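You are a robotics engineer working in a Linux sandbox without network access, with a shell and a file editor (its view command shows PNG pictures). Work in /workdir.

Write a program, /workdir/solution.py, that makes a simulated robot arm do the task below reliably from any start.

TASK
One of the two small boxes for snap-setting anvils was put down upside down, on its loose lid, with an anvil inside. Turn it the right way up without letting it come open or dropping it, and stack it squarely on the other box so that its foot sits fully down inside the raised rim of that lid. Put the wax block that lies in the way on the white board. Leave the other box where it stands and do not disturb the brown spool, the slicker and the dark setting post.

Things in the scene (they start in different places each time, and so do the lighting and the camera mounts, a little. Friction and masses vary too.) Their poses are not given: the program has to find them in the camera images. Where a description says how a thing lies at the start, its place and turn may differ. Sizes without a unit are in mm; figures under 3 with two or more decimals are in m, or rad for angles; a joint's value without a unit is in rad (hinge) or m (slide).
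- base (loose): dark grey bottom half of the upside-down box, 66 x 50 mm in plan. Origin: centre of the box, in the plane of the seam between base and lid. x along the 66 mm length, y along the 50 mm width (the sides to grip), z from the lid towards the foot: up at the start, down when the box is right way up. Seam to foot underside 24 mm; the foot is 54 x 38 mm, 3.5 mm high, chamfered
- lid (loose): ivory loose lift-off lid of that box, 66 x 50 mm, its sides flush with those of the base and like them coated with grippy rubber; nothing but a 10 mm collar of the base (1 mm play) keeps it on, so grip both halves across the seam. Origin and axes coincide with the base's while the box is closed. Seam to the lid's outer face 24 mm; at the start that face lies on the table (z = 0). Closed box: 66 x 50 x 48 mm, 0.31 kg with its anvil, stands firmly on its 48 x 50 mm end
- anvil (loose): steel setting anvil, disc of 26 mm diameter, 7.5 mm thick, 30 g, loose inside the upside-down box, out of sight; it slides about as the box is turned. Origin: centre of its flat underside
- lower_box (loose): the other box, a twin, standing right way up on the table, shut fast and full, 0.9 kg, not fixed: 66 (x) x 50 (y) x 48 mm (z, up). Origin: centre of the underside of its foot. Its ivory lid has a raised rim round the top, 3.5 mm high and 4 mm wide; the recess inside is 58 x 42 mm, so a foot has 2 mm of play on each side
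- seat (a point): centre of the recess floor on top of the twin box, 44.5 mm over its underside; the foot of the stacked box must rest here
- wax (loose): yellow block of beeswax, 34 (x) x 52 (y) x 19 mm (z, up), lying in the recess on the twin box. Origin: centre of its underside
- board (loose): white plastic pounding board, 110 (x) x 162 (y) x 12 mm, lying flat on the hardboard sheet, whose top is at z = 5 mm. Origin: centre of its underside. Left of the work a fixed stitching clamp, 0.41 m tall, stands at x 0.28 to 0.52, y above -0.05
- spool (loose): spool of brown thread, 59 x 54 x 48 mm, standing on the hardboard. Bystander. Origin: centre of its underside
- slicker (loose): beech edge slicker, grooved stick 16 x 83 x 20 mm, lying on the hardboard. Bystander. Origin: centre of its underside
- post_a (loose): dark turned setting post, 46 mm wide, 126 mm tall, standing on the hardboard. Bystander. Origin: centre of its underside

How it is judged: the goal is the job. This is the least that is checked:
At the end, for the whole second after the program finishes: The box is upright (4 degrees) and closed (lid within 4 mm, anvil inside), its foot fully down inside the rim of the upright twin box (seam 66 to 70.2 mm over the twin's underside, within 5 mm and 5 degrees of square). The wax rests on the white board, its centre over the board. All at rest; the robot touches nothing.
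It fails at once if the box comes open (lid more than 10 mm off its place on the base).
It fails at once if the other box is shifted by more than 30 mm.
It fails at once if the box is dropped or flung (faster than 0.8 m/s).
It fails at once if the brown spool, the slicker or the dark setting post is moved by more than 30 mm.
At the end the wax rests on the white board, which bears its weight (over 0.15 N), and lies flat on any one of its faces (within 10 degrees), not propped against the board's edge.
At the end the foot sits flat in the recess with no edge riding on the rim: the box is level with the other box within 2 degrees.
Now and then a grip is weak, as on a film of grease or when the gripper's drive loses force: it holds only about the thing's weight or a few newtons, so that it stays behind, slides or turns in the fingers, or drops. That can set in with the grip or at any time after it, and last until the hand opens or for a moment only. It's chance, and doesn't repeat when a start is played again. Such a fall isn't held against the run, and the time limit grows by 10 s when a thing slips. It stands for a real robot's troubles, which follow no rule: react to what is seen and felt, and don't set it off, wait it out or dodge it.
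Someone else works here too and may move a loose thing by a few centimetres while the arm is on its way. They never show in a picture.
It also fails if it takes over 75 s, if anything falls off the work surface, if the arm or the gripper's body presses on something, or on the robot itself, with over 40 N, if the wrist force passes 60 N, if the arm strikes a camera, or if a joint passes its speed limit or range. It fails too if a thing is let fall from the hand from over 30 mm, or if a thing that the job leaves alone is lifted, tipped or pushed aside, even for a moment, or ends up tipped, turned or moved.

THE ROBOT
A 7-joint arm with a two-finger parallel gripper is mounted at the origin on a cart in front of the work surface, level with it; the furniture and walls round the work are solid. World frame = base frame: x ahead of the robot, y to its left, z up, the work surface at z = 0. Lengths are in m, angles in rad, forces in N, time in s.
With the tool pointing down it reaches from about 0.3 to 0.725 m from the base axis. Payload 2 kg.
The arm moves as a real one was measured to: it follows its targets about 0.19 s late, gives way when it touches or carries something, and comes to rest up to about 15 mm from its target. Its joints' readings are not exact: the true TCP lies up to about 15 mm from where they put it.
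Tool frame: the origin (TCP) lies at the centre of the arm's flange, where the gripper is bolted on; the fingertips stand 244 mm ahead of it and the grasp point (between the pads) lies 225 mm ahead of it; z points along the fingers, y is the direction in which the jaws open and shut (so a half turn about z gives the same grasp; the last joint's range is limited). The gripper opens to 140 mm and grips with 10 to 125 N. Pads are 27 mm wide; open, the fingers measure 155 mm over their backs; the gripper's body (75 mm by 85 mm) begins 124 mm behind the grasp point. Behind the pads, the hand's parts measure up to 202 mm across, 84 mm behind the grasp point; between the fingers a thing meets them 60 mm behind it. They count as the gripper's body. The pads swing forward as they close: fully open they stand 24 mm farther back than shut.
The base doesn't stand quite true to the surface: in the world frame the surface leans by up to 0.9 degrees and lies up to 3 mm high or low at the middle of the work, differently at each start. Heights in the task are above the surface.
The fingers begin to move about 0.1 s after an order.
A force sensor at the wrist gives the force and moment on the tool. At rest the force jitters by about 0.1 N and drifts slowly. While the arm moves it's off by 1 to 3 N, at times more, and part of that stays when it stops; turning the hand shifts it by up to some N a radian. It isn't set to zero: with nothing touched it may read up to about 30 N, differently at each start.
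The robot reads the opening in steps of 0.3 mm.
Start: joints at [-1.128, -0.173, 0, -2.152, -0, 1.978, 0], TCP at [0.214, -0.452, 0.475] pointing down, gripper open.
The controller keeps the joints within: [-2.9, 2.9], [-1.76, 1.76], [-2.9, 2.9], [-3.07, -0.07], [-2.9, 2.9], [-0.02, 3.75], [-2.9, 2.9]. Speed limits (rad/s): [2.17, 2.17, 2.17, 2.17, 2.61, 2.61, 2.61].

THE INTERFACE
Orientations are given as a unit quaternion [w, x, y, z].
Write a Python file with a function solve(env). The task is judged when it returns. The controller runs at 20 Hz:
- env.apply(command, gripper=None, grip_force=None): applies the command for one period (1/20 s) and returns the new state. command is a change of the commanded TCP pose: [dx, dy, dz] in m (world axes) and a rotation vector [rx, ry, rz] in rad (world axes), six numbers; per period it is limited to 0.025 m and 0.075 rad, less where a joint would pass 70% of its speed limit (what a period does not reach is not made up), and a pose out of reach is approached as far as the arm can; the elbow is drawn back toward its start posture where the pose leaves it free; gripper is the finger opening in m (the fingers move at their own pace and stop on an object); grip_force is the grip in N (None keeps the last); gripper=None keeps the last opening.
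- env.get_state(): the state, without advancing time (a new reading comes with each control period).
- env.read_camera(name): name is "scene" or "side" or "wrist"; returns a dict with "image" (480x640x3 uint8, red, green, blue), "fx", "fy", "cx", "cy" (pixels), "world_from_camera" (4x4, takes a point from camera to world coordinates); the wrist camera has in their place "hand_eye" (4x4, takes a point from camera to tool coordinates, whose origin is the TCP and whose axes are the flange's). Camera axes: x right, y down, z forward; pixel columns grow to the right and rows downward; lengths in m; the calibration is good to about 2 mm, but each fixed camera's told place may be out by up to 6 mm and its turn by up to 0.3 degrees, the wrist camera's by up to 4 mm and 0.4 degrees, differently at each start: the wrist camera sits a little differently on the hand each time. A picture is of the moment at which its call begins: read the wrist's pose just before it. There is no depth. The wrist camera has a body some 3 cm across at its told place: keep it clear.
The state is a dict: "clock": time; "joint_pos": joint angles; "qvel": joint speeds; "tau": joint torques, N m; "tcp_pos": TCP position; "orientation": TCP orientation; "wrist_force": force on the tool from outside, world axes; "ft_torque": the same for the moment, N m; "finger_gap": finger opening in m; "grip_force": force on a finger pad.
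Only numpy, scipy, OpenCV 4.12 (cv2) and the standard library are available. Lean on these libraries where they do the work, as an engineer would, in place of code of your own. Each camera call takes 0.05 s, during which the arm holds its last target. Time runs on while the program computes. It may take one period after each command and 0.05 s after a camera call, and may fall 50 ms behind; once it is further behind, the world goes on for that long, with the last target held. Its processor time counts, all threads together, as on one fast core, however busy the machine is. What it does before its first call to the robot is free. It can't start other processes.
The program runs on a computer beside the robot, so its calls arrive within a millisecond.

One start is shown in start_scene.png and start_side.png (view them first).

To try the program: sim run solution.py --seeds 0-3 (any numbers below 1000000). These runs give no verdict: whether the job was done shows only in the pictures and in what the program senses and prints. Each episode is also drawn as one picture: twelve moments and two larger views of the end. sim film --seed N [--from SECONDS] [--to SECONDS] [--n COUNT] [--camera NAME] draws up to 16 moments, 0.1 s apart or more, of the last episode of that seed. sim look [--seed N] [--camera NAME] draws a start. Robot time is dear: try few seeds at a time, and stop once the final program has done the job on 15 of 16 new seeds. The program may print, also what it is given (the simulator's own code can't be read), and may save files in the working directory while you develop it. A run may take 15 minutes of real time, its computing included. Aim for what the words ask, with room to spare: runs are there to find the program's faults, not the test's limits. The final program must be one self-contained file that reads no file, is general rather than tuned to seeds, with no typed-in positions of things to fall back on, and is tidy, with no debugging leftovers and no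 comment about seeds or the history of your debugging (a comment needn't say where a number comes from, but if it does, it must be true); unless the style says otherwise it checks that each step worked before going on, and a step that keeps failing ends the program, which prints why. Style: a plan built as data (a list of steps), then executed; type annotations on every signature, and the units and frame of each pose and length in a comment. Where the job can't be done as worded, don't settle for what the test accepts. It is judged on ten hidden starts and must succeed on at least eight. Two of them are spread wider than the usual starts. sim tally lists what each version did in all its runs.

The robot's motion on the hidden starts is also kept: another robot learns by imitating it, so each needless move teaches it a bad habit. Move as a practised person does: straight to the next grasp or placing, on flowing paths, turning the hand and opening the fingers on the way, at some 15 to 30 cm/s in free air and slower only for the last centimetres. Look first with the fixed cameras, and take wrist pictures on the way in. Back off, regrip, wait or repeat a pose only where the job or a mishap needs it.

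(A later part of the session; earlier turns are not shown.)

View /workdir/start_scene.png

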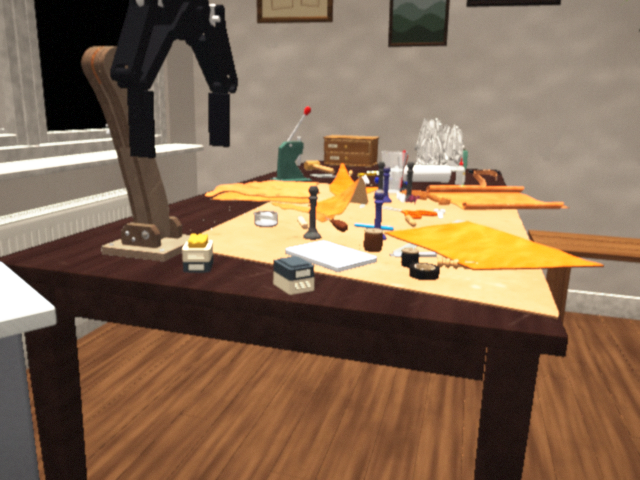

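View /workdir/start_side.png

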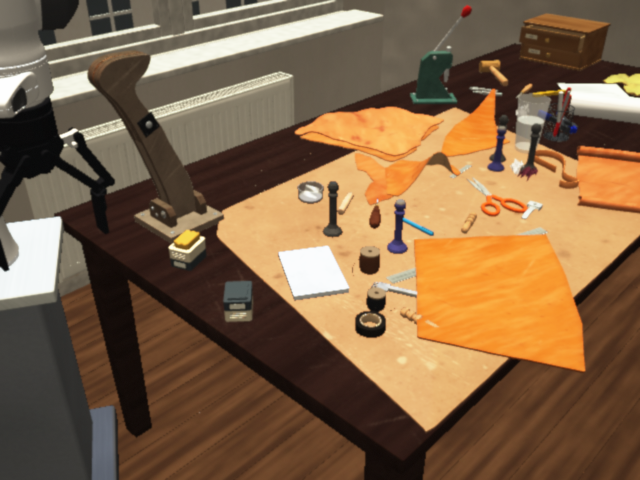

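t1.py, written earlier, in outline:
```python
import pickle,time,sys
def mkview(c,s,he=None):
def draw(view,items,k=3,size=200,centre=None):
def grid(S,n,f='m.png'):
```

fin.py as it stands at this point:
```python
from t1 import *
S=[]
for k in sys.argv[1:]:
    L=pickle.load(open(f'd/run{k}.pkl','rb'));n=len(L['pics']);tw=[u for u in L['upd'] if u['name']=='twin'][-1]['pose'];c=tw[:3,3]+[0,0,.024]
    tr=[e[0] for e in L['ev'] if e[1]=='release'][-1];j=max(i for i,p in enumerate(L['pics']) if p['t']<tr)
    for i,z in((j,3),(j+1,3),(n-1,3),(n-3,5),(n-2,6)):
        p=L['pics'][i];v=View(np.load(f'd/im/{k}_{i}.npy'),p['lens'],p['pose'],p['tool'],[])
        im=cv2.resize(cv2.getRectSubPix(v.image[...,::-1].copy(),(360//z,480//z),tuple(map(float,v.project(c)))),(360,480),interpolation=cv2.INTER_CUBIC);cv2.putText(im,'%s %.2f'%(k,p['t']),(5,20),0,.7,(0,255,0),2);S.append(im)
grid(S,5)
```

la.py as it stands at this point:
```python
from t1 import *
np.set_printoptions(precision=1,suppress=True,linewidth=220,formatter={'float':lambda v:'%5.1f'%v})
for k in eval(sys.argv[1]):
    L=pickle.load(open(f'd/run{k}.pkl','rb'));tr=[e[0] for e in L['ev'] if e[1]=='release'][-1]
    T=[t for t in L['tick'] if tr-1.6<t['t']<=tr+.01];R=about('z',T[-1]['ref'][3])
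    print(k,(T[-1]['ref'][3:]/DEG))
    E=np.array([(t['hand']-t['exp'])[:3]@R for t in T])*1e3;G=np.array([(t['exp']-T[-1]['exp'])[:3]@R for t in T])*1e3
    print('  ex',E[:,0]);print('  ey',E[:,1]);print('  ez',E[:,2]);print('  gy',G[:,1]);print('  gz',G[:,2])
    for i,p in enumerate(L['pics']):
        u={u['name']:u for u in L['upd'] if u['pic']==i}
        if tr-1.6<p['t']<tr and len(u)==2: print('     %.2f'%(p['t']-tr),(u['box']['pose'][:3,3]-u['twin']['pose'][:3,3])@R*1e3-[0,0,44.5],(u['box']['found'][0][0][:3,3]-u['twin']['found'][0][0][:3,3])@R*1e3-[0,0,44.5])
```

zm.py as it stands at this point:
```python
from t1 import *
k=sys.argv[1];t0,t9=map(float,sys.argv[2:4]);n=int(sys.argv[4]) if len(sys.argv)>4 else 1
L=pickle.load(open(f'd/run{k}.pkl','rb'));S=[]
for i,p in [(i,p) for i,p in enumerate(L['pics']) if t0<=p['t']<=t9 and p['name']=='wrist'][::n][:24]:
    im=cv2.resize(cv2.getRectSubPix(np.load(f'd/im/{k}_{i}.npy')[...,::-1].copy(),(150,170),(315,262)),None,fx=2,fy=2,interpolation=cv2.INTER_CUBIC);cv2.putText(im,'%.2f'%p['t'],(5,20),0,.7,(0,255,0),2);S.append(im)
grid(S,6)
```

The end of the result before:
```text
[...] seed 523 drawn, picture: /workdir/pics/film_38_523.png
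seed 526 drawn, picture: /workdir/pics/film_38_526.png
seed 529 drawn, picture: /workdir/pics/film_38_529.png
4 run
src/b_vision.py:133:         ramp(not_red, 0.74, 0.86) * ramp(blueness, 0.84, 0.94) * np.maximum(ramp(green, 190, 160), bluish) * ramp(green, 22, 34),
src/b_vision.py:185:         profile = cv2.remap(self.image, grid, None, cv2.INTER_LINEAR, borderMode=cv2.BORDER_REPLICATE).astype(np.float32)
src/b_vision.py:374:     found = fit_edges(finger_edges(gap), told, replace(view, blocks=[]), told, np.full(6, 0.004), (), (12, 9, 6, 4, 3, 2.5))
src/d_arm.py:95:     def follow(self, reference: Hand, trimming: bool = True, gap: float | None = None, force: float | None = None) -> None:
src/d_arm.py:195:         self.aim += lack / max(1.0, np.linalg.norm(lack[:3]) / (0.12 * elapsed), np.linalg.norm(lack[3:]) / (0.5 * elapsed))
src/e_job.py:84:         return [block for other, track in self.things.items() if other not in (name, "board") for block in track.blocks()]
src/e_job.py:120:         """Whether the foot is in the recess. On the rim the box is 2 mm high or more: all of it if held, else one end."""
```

```bash
cd /workdir; cat > ch.py <<'E'
from t1 import *
np.set_printoptions(precision=1,suppress=True,linewidth=220,formatter={'float':lambda v:'%5.1f'%v});S=[];U=np.r_[[1e3]*3,[1/DEG]*3]
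for k in eval(sys.argv[1]):
    L=pickle.load(open(f'd/run{k}.pkl','rb'));ev=L['ev'];i0=max(i for i,e in enumerate(ev) if e[1]=='pick');ts=[e[0] for e in ev[i0+2:] if e[1]!='withdraw']
    for t in ts:
        i=max(i for i,p in enumerate(L['pics']) if p['t']<t);p=L['pics'][i];u={u['name']:u for u in L['upd'] if u['pic']==i};tk=[x for x in L['tick'] if x['t']<=t][-1]
        def e(a,b):
            if (p['pose'][:3,3]-a[:3,3])@a[:3,0]>0: a=a@make_pose([0,0,0],about('z',np.pi))
            if a[:3,0]@b[:3,0]<0: b=b@make_pose([0,0,0],about('z',np.pi))
            return difference(STACKED,np.linalg.inv(a)@b)*U
        print(k,'%.1f'%t,'tilt %.0f'%(tk['ref'][4]/DEG),e(u['twin']['pose'],u['box']['pose']),e(u['twin']['found'][0][0],u['box']['found'][0][0]),'hand',tk['hand'][:3]@about('z',tk['ref'][3])*1e3,tk['push'],u['twin']['misses'],u['box']['misses'])
        v=View(np.load(f'd/im/{k}_{i}.npy'),p['lens'],p['pose'],p['tool'],[]);c=u['twin']['pose'][:3,3]+[0,0,.024]
        if len(sys.argv)>2: im=draw(v,[(BOX,u[n]['pose'],u[n]['blocks']) for n in u],4,170,v.project(c))[:,110:570]
        else: im=cv2.resize(cv2.getRectSubPix(v.image[...,::-1].copy(),(120,160),tuple(map(float,v.project(c)))),(360,480),interpolation=cv2.INTER_CUBIC)
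        im=im.copy();cv2.putText(im,'%s %.1f'%(k,t),(5,20),0,.7,(0,255,0),2);S.append(im)
grid(S,4)
E
python3 ch.py "22,23" 1
```

View /workdir/m.png

```text
22 22.5 tilt -43 [ -0.2   0.4  -2.7  -0.0   0.4   0.0] [ -0.4   0.1  -2.7   0.1   0.6  -0.5] hand [260.6 625.9  80.8] [ -1.3   1.6   3.2] 0 0
22 23.9 tilt -43 [  0.2  -0.3  -2.5   0.1   0.2  -0.0] [  0.3  -0.5  -2.4   0.2   0.3  -0.4] hand [258.5 627.4  80.9] [ -0.1   1.8   4.2] 0 0
22 25.7 tilt -43 [ -0.8   0.3  -1.8   0.1   0.1  -0.0] [ -1.2   0.1  -2.2   0.1   0.1  -0.3] hand [256.0 627.3  80.0] [ -1.0   1.0   4.6] 0 0
23 22.4 tilt -43 [ -0.3  -0.5  -2.7   0.1   0.6  -0.1] [  0.2  -0.6  -2.4   0.0   0.9  -0.2] hand [109.1 691.0  76.8] [  0.2   0.8   2.8] 0 0
23 23.7 tilt -43 [  0.7  -0.6  -2.2   0.2   0.3  -0.1] [  0.7  -0.7  -2.1   0.4   0.4  -0.6] hand [108.3 691.3  77.0] [ -0.1   1.4   4.2] 0 0
23 25.6 tilt -42 [ -1.9  -0.3  -2.6   0.1   0.1   0.0] [ -1.3  -0.4  -2.2   0.1  -0.1   0.0] hand [104.3 691.1  77.6] [  0.4   1.7   4.8] 0 0
23 27.5 tilt -43 [  1.4  -0.5  -2.2   0.3   0.0  -0.1] [  1.2  -0.3  -2.0   0.5   0.2  -0.2] hand [107.3 691.3  77.7] [  0.0   2.3   4.4] 0 0
23 28.6 tilt -42 [  1.1  -0.7  -1.7   0.2   0.5  -0.1] [  1.3  -0.6  -1.9   0.3   0.6  -0.1] hand [107.5 691.6  76.9] [ -0.9   1.6   6.1] 0 0
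```

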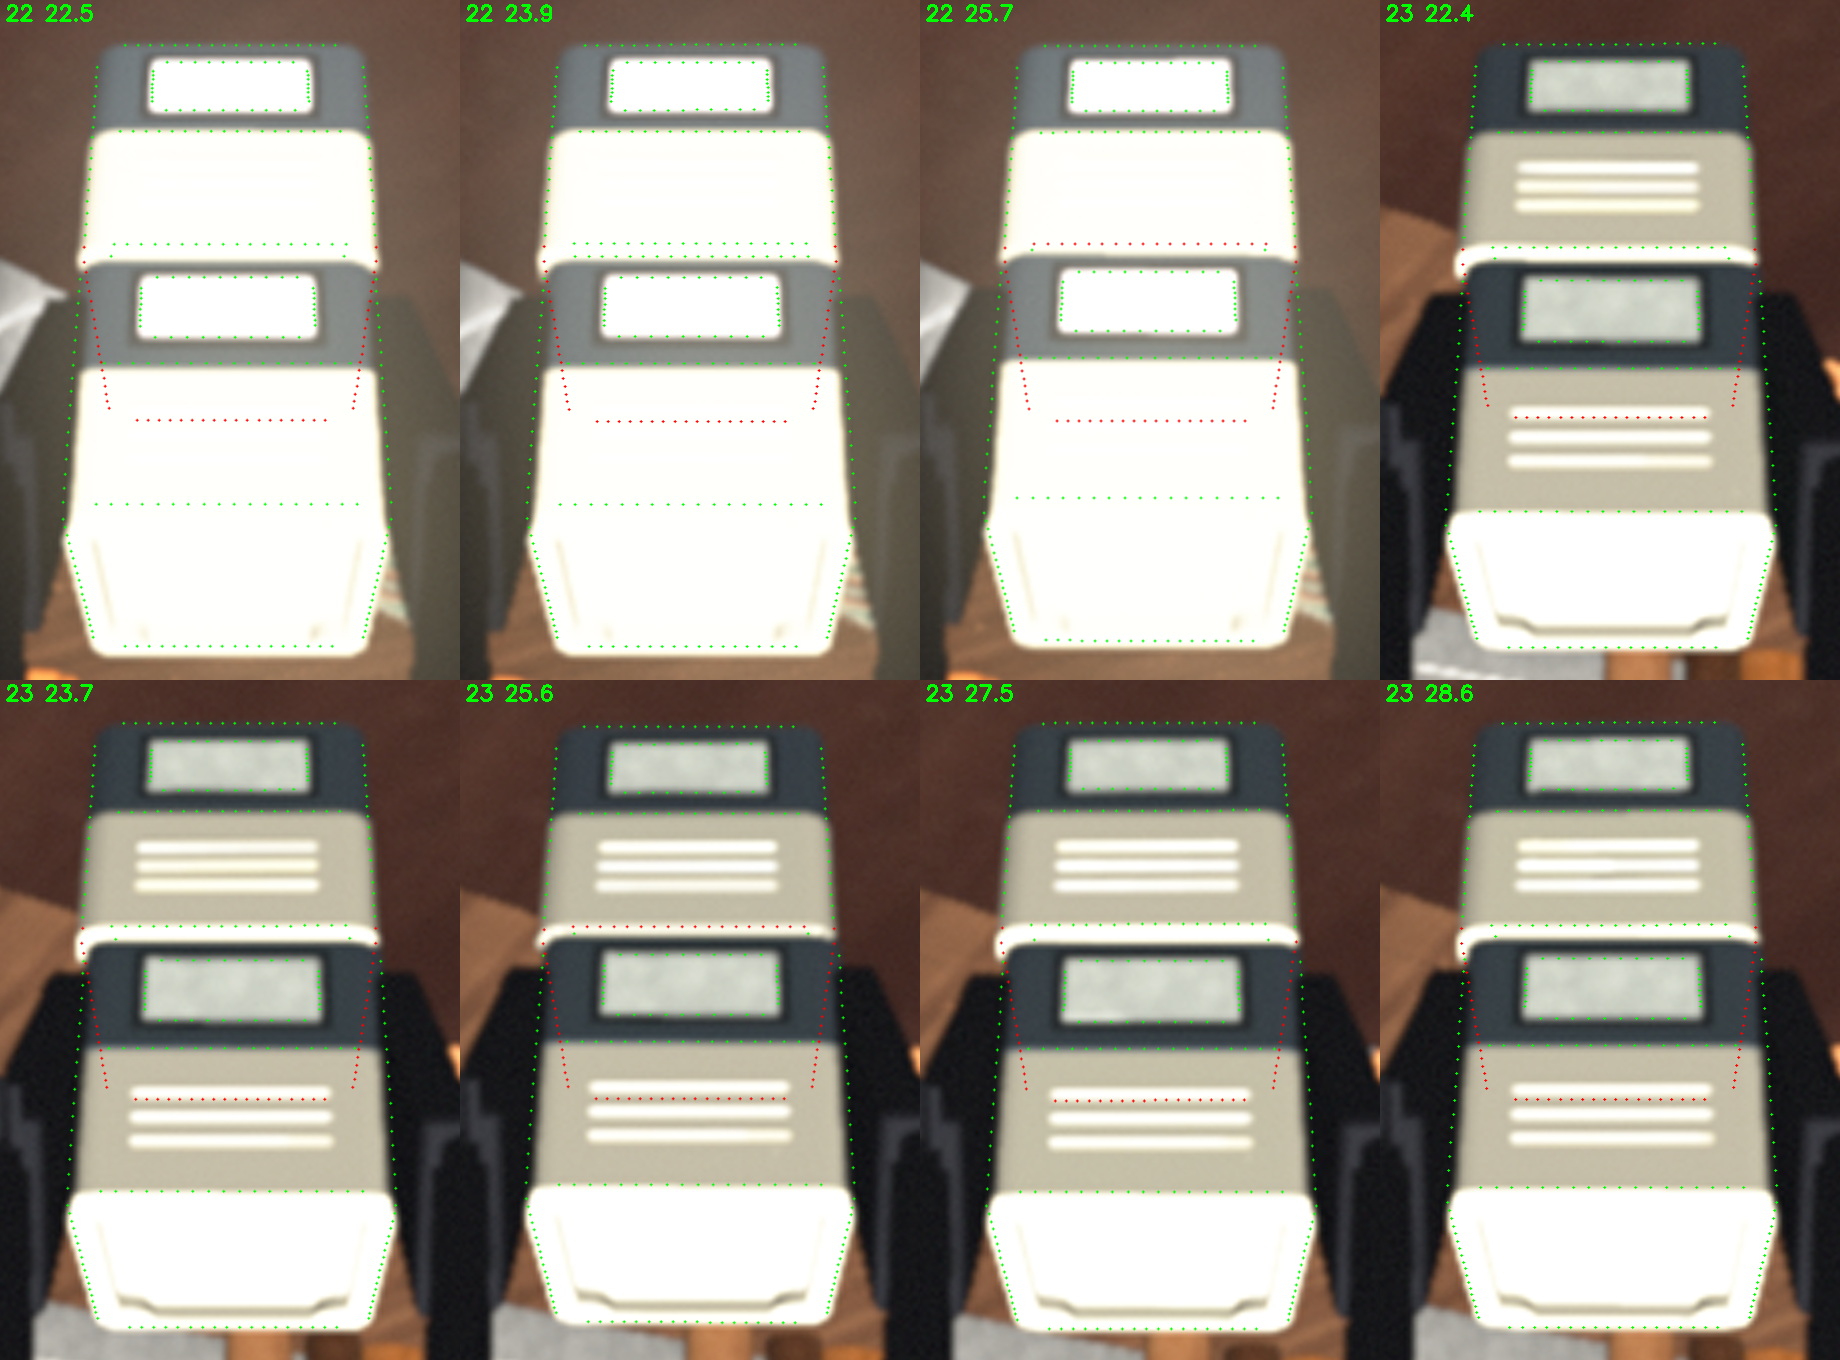

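```bash
cd /workdir; python3 fin.py 22 23 20; python3 la.py 22,23 | grep -v '  e[xy]\|gy'
```

View /workdir/m.png

```text
22 [-101.9 -42.7   0.6]
  ez [  4.6   2.8   2.1   0.7  -0.7  -2.1  -3.0  -3.6  -3.3  -2.8  -2.2  -1.6  -1.2  -0.9  -1.0  -0.7  -0.3   0.1   0.5   1.2   0.8   0.7   1.5   2.6   3.5   4.2]
  gz [  0.6   2.6   3.4   5.1   6.7   8.2   9.2  10.3  10.5  10.6  10.7  10.8  10.8  10.8  10.8  10.2   9.5   8.7   7.8   5.7   5.0   4.0   3.0   2.0   1.0   0.0]
     -1.55 [  0.4   0.0   2.6] [  0.6   0.1   2.4]
     -1.20 [  0.3  -0.6   3.5] [  0.4  -0.7   3.5]
     -0.85 [ -0.9   0.2   6.7] [ -0.8   0.2   6.6]
     -0.50 [ -1.3  -1.4   5.5] [ -1.1  -1.4   5.5]
     -0.15 [ -0.7  -0.6   1.9] [ -0.2  -0.6   1.8]
     -0.05 [ -0.7  -0.6   1.8] [ -1.1  -0.5   2.2]
23 [-117.9 -42.4   1.2]
  ez [  0.4   0.6   1.2   1.6   2.0   2.9   3.7   3.7   3.6   3.9   4.3   4.6   4.7   4.2   4.0   3.2   2.6   2.2   2.1   2.9   3.2   3.9   4.7   5.6   6.5   7.2]
  gz [ 10.0   9.4   8.4   7.4   6.4   5.4   4.4   4.4   4.4   4.1   3.7   3.4   3.2   3.7   4.0   4.8   5.6   6.1   6.2   5.2   4.8   3.9   2.9   2.0   1.0   0.0]
     -1.30 [  1.1  -0.3   2.6] [  1.4  -0.2   2.3]
     -1.20 [  1.5  -0.2   2.2] [  1.5  -0.2   2.0]
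     -0.85 [  1.7  -0.2   1.7] [  2.0  -0.2   1.2]
     -0.50 [  1.4  -0.1   2.1] [  1.4   0.1   2.3]
     -0.15 [  1.5   0.0   1.7] [  1.4   0.2   1.9]
     -0.05 [  1.2   0.0   1.7] [  1.1  -0.0   1.9]
```

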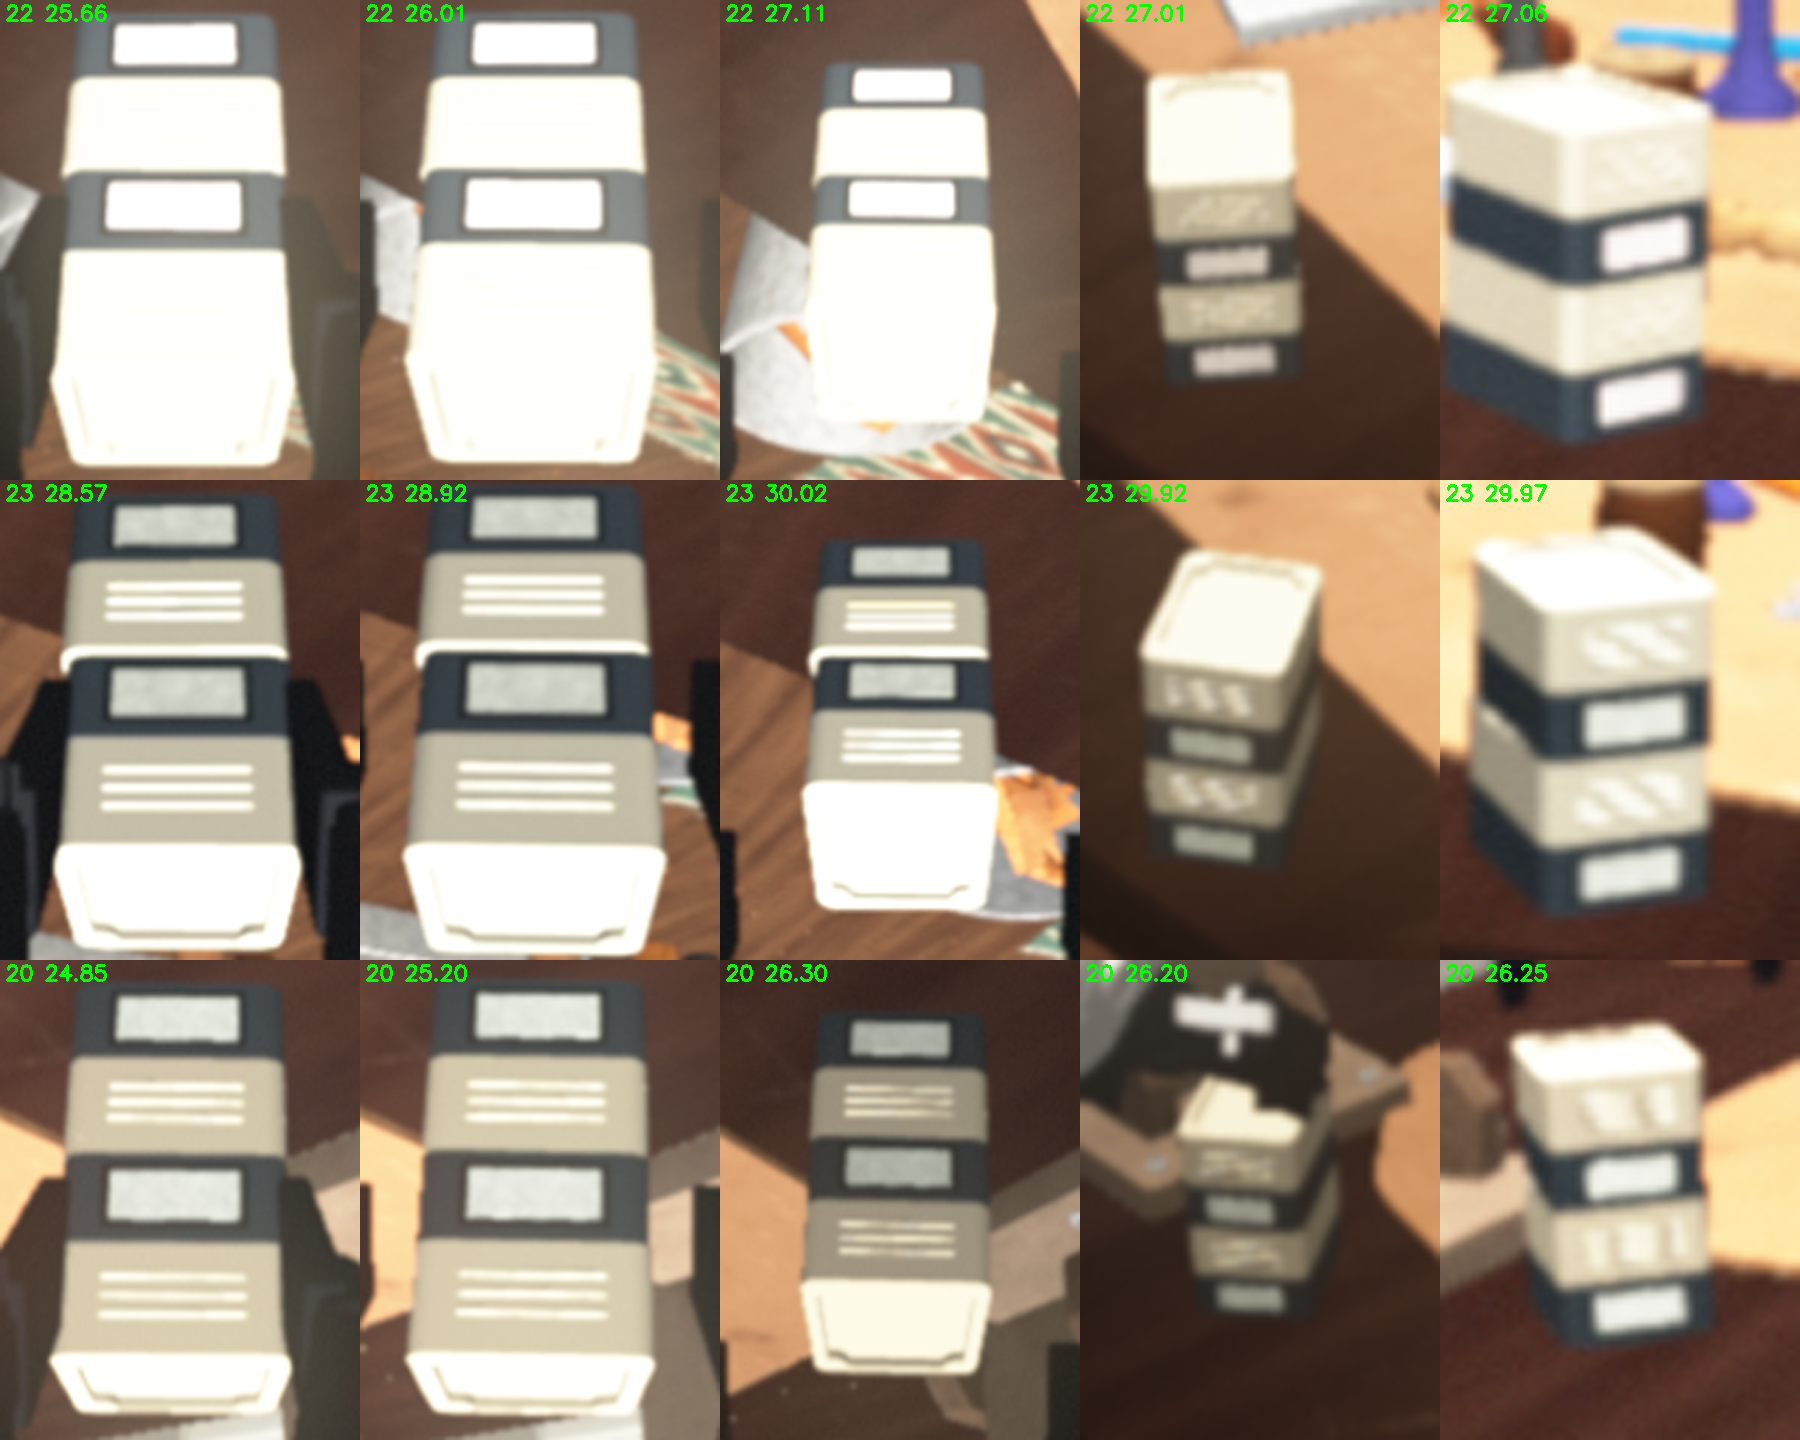

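```bash
cd /workdir; cat > bd.py <<'E'
from t1 import *
np.set_printoptions(precision=1,suppress=True,linewidth=220,formatter={'float':lambda v:'%5.1f'%v});S=[]
for k in eval(sys.argv[1]):
    L=pickle.load(open(f'd/run{k}.pkl','rb'));ev=L['ev'];i0=max(i for i,e in enumerate(ev) if e[1]=='pick');ts=[e[0] for e in ev[i0+2:] if e[1]!='withdraw'];ts+=[ts[-1]+.4]
    R=about('z',L['tick'][-1]['ref'][3]);h0=None
    for t in ts:
        i=max(i for i,p in enumerate(L['pics']) if p['t']<t);p=L['pics'][i];u={u['name']:u for u in L['upd'] if u['pic']==i}
        v=View(np.load(f'd/im/{k}_{i}.npy'),p['lens'],p['pose'],p['tool'],[]);h=hand_of(p['tool'],0)[:3];h0=h if h0 is None else h0
        tw=u['twin']['pose'];ax=tw[:3,0]*np.sign((v.eye-tw[:3,3])@tw[:3,0]);c=tw[:3,3]+ax*.033+[0,0,.024];s=v.eye-c
        print(k,'%.1f'%t,'e %.0f'%(np.arcsin(s[2]/np.linalg.norm(s))/DEG),'hand',(h-h0)@R*1e3,'twin',(tw[:3,3]-h0)@R*1e3,'box',(u['box']['pose'][:3,3]-h0)@R*1e3)
        im=cv2.resize(cv2.getRectSubPix(v.image[...,::-1].copy(),(90,30),tuple(map(float,v.project(c)))),None,fx=7,fy=7,interpolation=cv2.INTER_NEAREST);cv2.putText(im,'%s %.1f'%(k,t),(5,20),0,.7,(0,255,0),2);S.append(im)
grid(S,3)
E
python3 bd.py "23,22,15,17,18,19,20"
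```

View /workdir/m.png

```text
23 22.4 e 32 hand [  0.0   0.0   0.0] twin [ 33.4   1.0 -53.5] box [ 33.0   0.8  -6.3]
23 23.7 e 33 hand [  0.8   0.0   0.3] twin [ 33.2   0.9 -53.1] box [ 34.0   0.8  -6.4]
23 25.6 e 33 hand [ -2.0  -0.4   0.8] twin [ 33.2   0.8 -53.2] box [ 31.3   0.4  -6.1]
23 27.5 e 33 hand [  1.6  -0.2   1.0] twin [ 33.2   0.8 -52.7] box [ 34.6   0.5  -6.0]
23 28.6 e 33 hand [  1.3   0.2   0.2] twin [ 33.2   0.8 -52.7] box [ 34.4   0.8  -6.4]
23 29.0 e 32 hand [  4.0  -2.1  -7.7] twin [ 32.9   0.7 -53.0] box [ 33.3   0.2  -7.1]
22 22.5 e 34 hand [  0.0   0.0   0.0] twin [ 33.5   1.0 -54.9] box [ 33.4   0.2  -7.7]
22 23.9 e 34 hand [  0.3   0.5   0.1] twin [ 33.6   0.8 -54.8] box [ 33.9   0.7  -7.8]
22 25.7 e 34 hand [ -1.0  -0.0  -0.8] twin [ 33.5   0.8 -55.0] box [ 32.8   0.2  -8.6]
22 26.1 e 34 hand [ -0.2   1.0  -1.6] twin [ 33.5   0.7 -55.0] box [ 32.4   0.0  -8.5]
15 25.6 e 27 hand [  0.0   0.0   0.0] twin [ 34.6  -1.2 -51.2] box [ 35.0   0.1  -5.5]
15 26.0 e 27 hand [  2.4  -1.2  -1.9] twin [ 34.5  -1.2 -51.2] box [ 34.3  -0.7  -5.7]
17 26.3 e 24 hand [  0.0   0.0   0.0] twin [ 31.0  -0.2 -50.1] box [ 33.6   0.2  -5.5]
17 26.7 e 24 hand [  2.1  -0.7  -0.6] twin [ 31.3  -0.1 -50.3] box [ 33.0   0.3  -5.6]
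18 24.0 e 26 hand [  0.0   0.0   0.0] twin [ 37.3  -0.7 -56.7] box [ 34.3  -0.3  -7.1]
18 25.3 e 34 hand [-27.3  -1.0  54.9] twin [ 37.1  -1.1 -58.3] box [ 33.4  -0.5  -8.7]
Traceback (most recent call last):
  File "/workdir/bd.py", line 9, in <module>
    tw=u['twin']['pose'];ax=tw[:3,0]*np.sign((v.eye-tw[:3,3])@tw[:3,0]);c=tw[:3,3]+ax*.033+[0,0,.024];s=v.eye-c
       ~^^^^^^^^
KeyError: 'twin'
```

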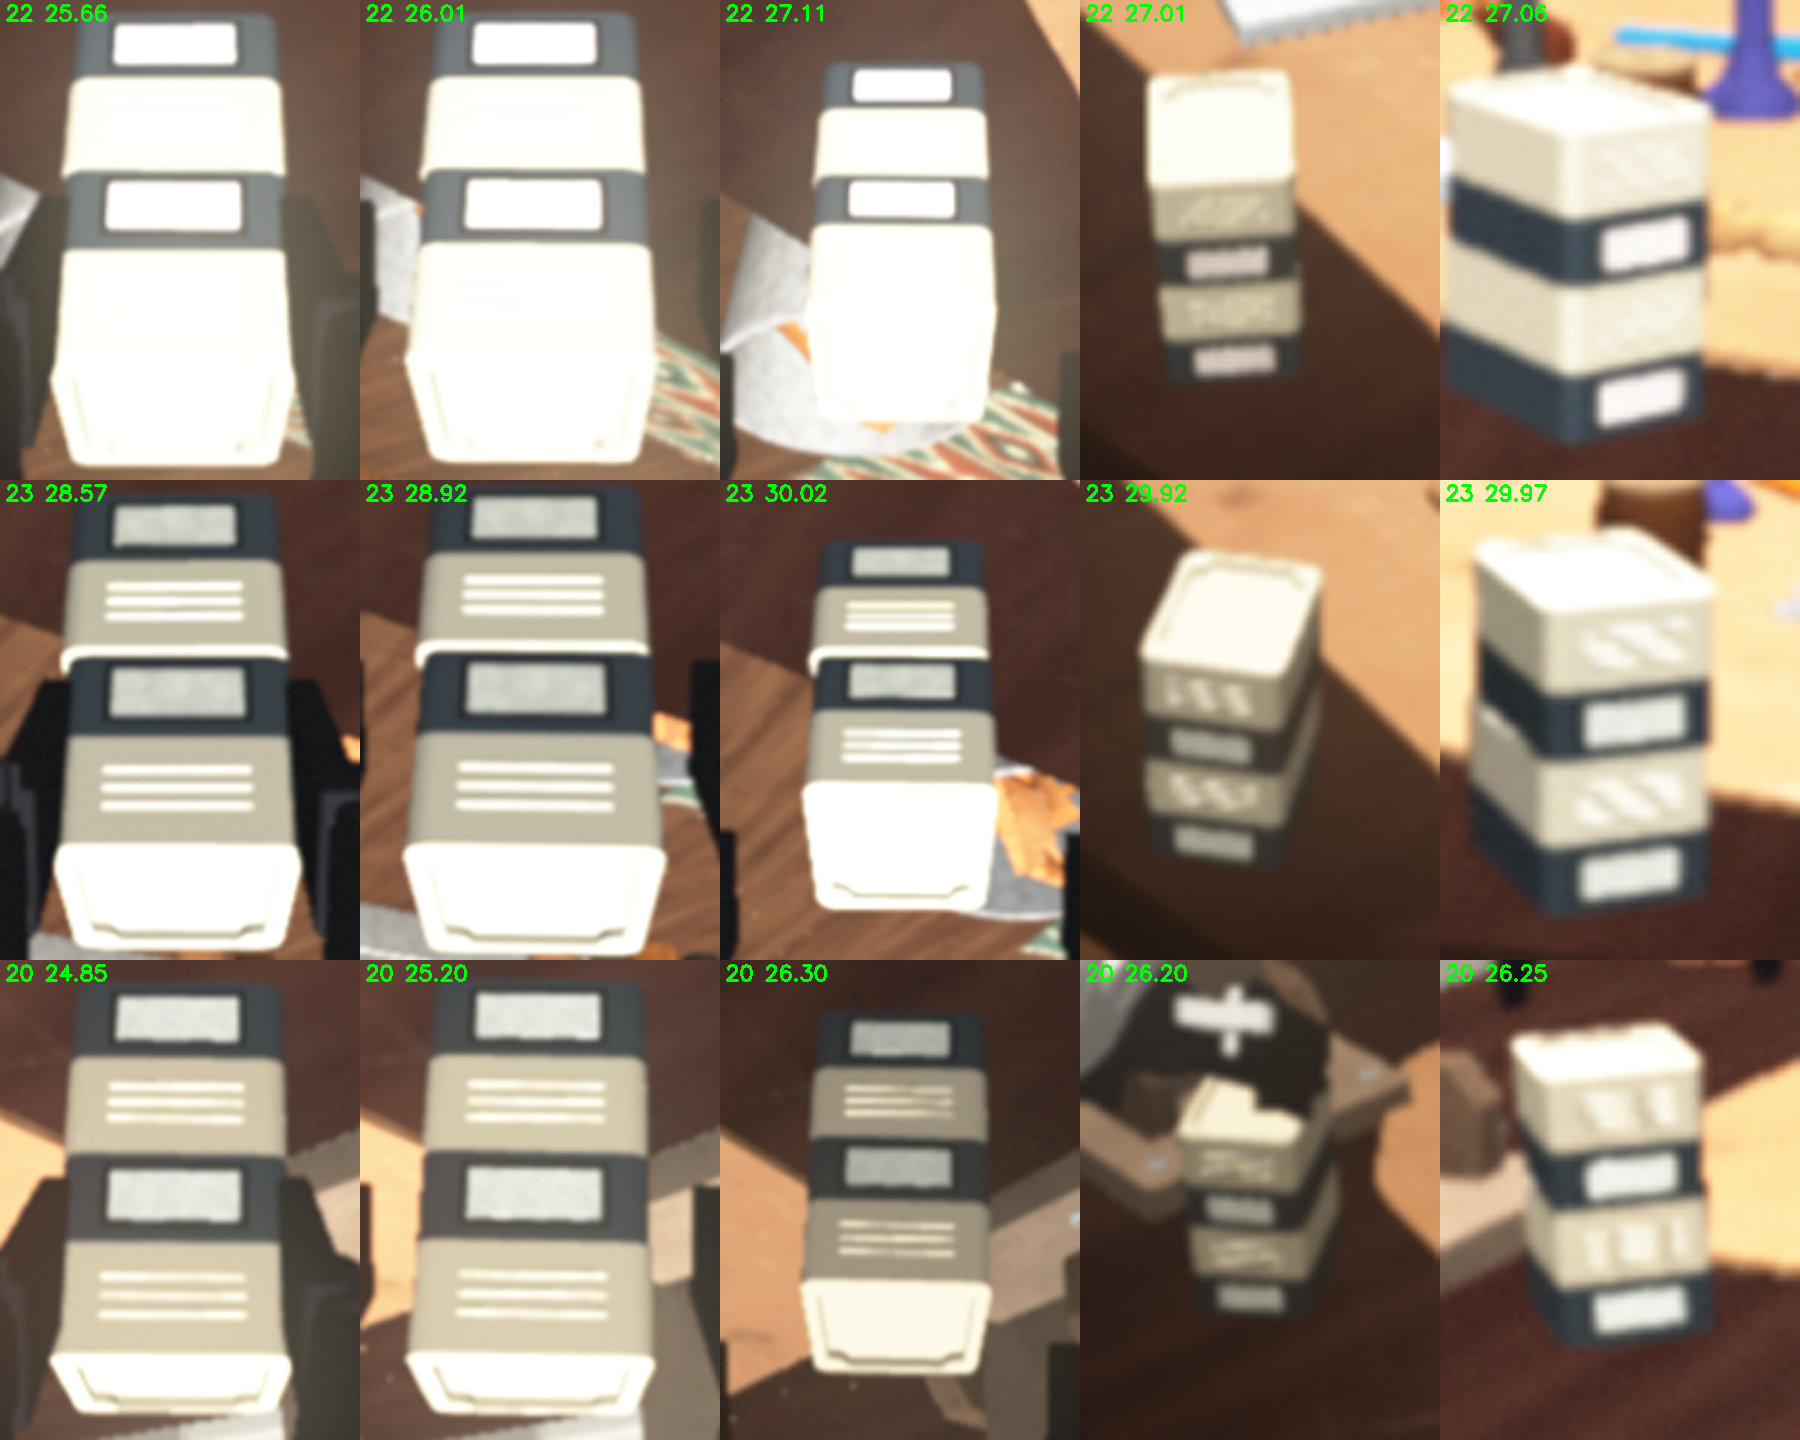

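```bash
cd /workdir; sim film --seed 526 --from 22.35 --to 22.45 --n 1 --camera wrist;  sim film --seed 526 --from 25.6 --to 25.7 --n 1 --camera wrist; sim film --seed 526 --from 29.0 --to 29.1 --n 1 --camera wrist; sim film --seed 529 --from 22.45 --to 22.55 --n 1 --camera wrist; python3 -c "
import cv2,glob,os
for f in sorted(glob.glob('pics/*.png'),key=os.path.getmtime)[-4:]: print(f,cv2.imread(f).shape)"
```

```text
picture: /workdir/pics/part_7_526.png
picture: /workdir/pics/part_8_526.png
picture: /workdir/pics/part_9_526.png
picture: /workdir/pics/part_10_529.png
pics/part_7_526.png (450, 1200, 3)
pics/part_8_526.png (450, 1200, 3)
pics/part_9_526.png (450, 1200, 3)
pics/part_10_529.png (450, 1200, 3)
```

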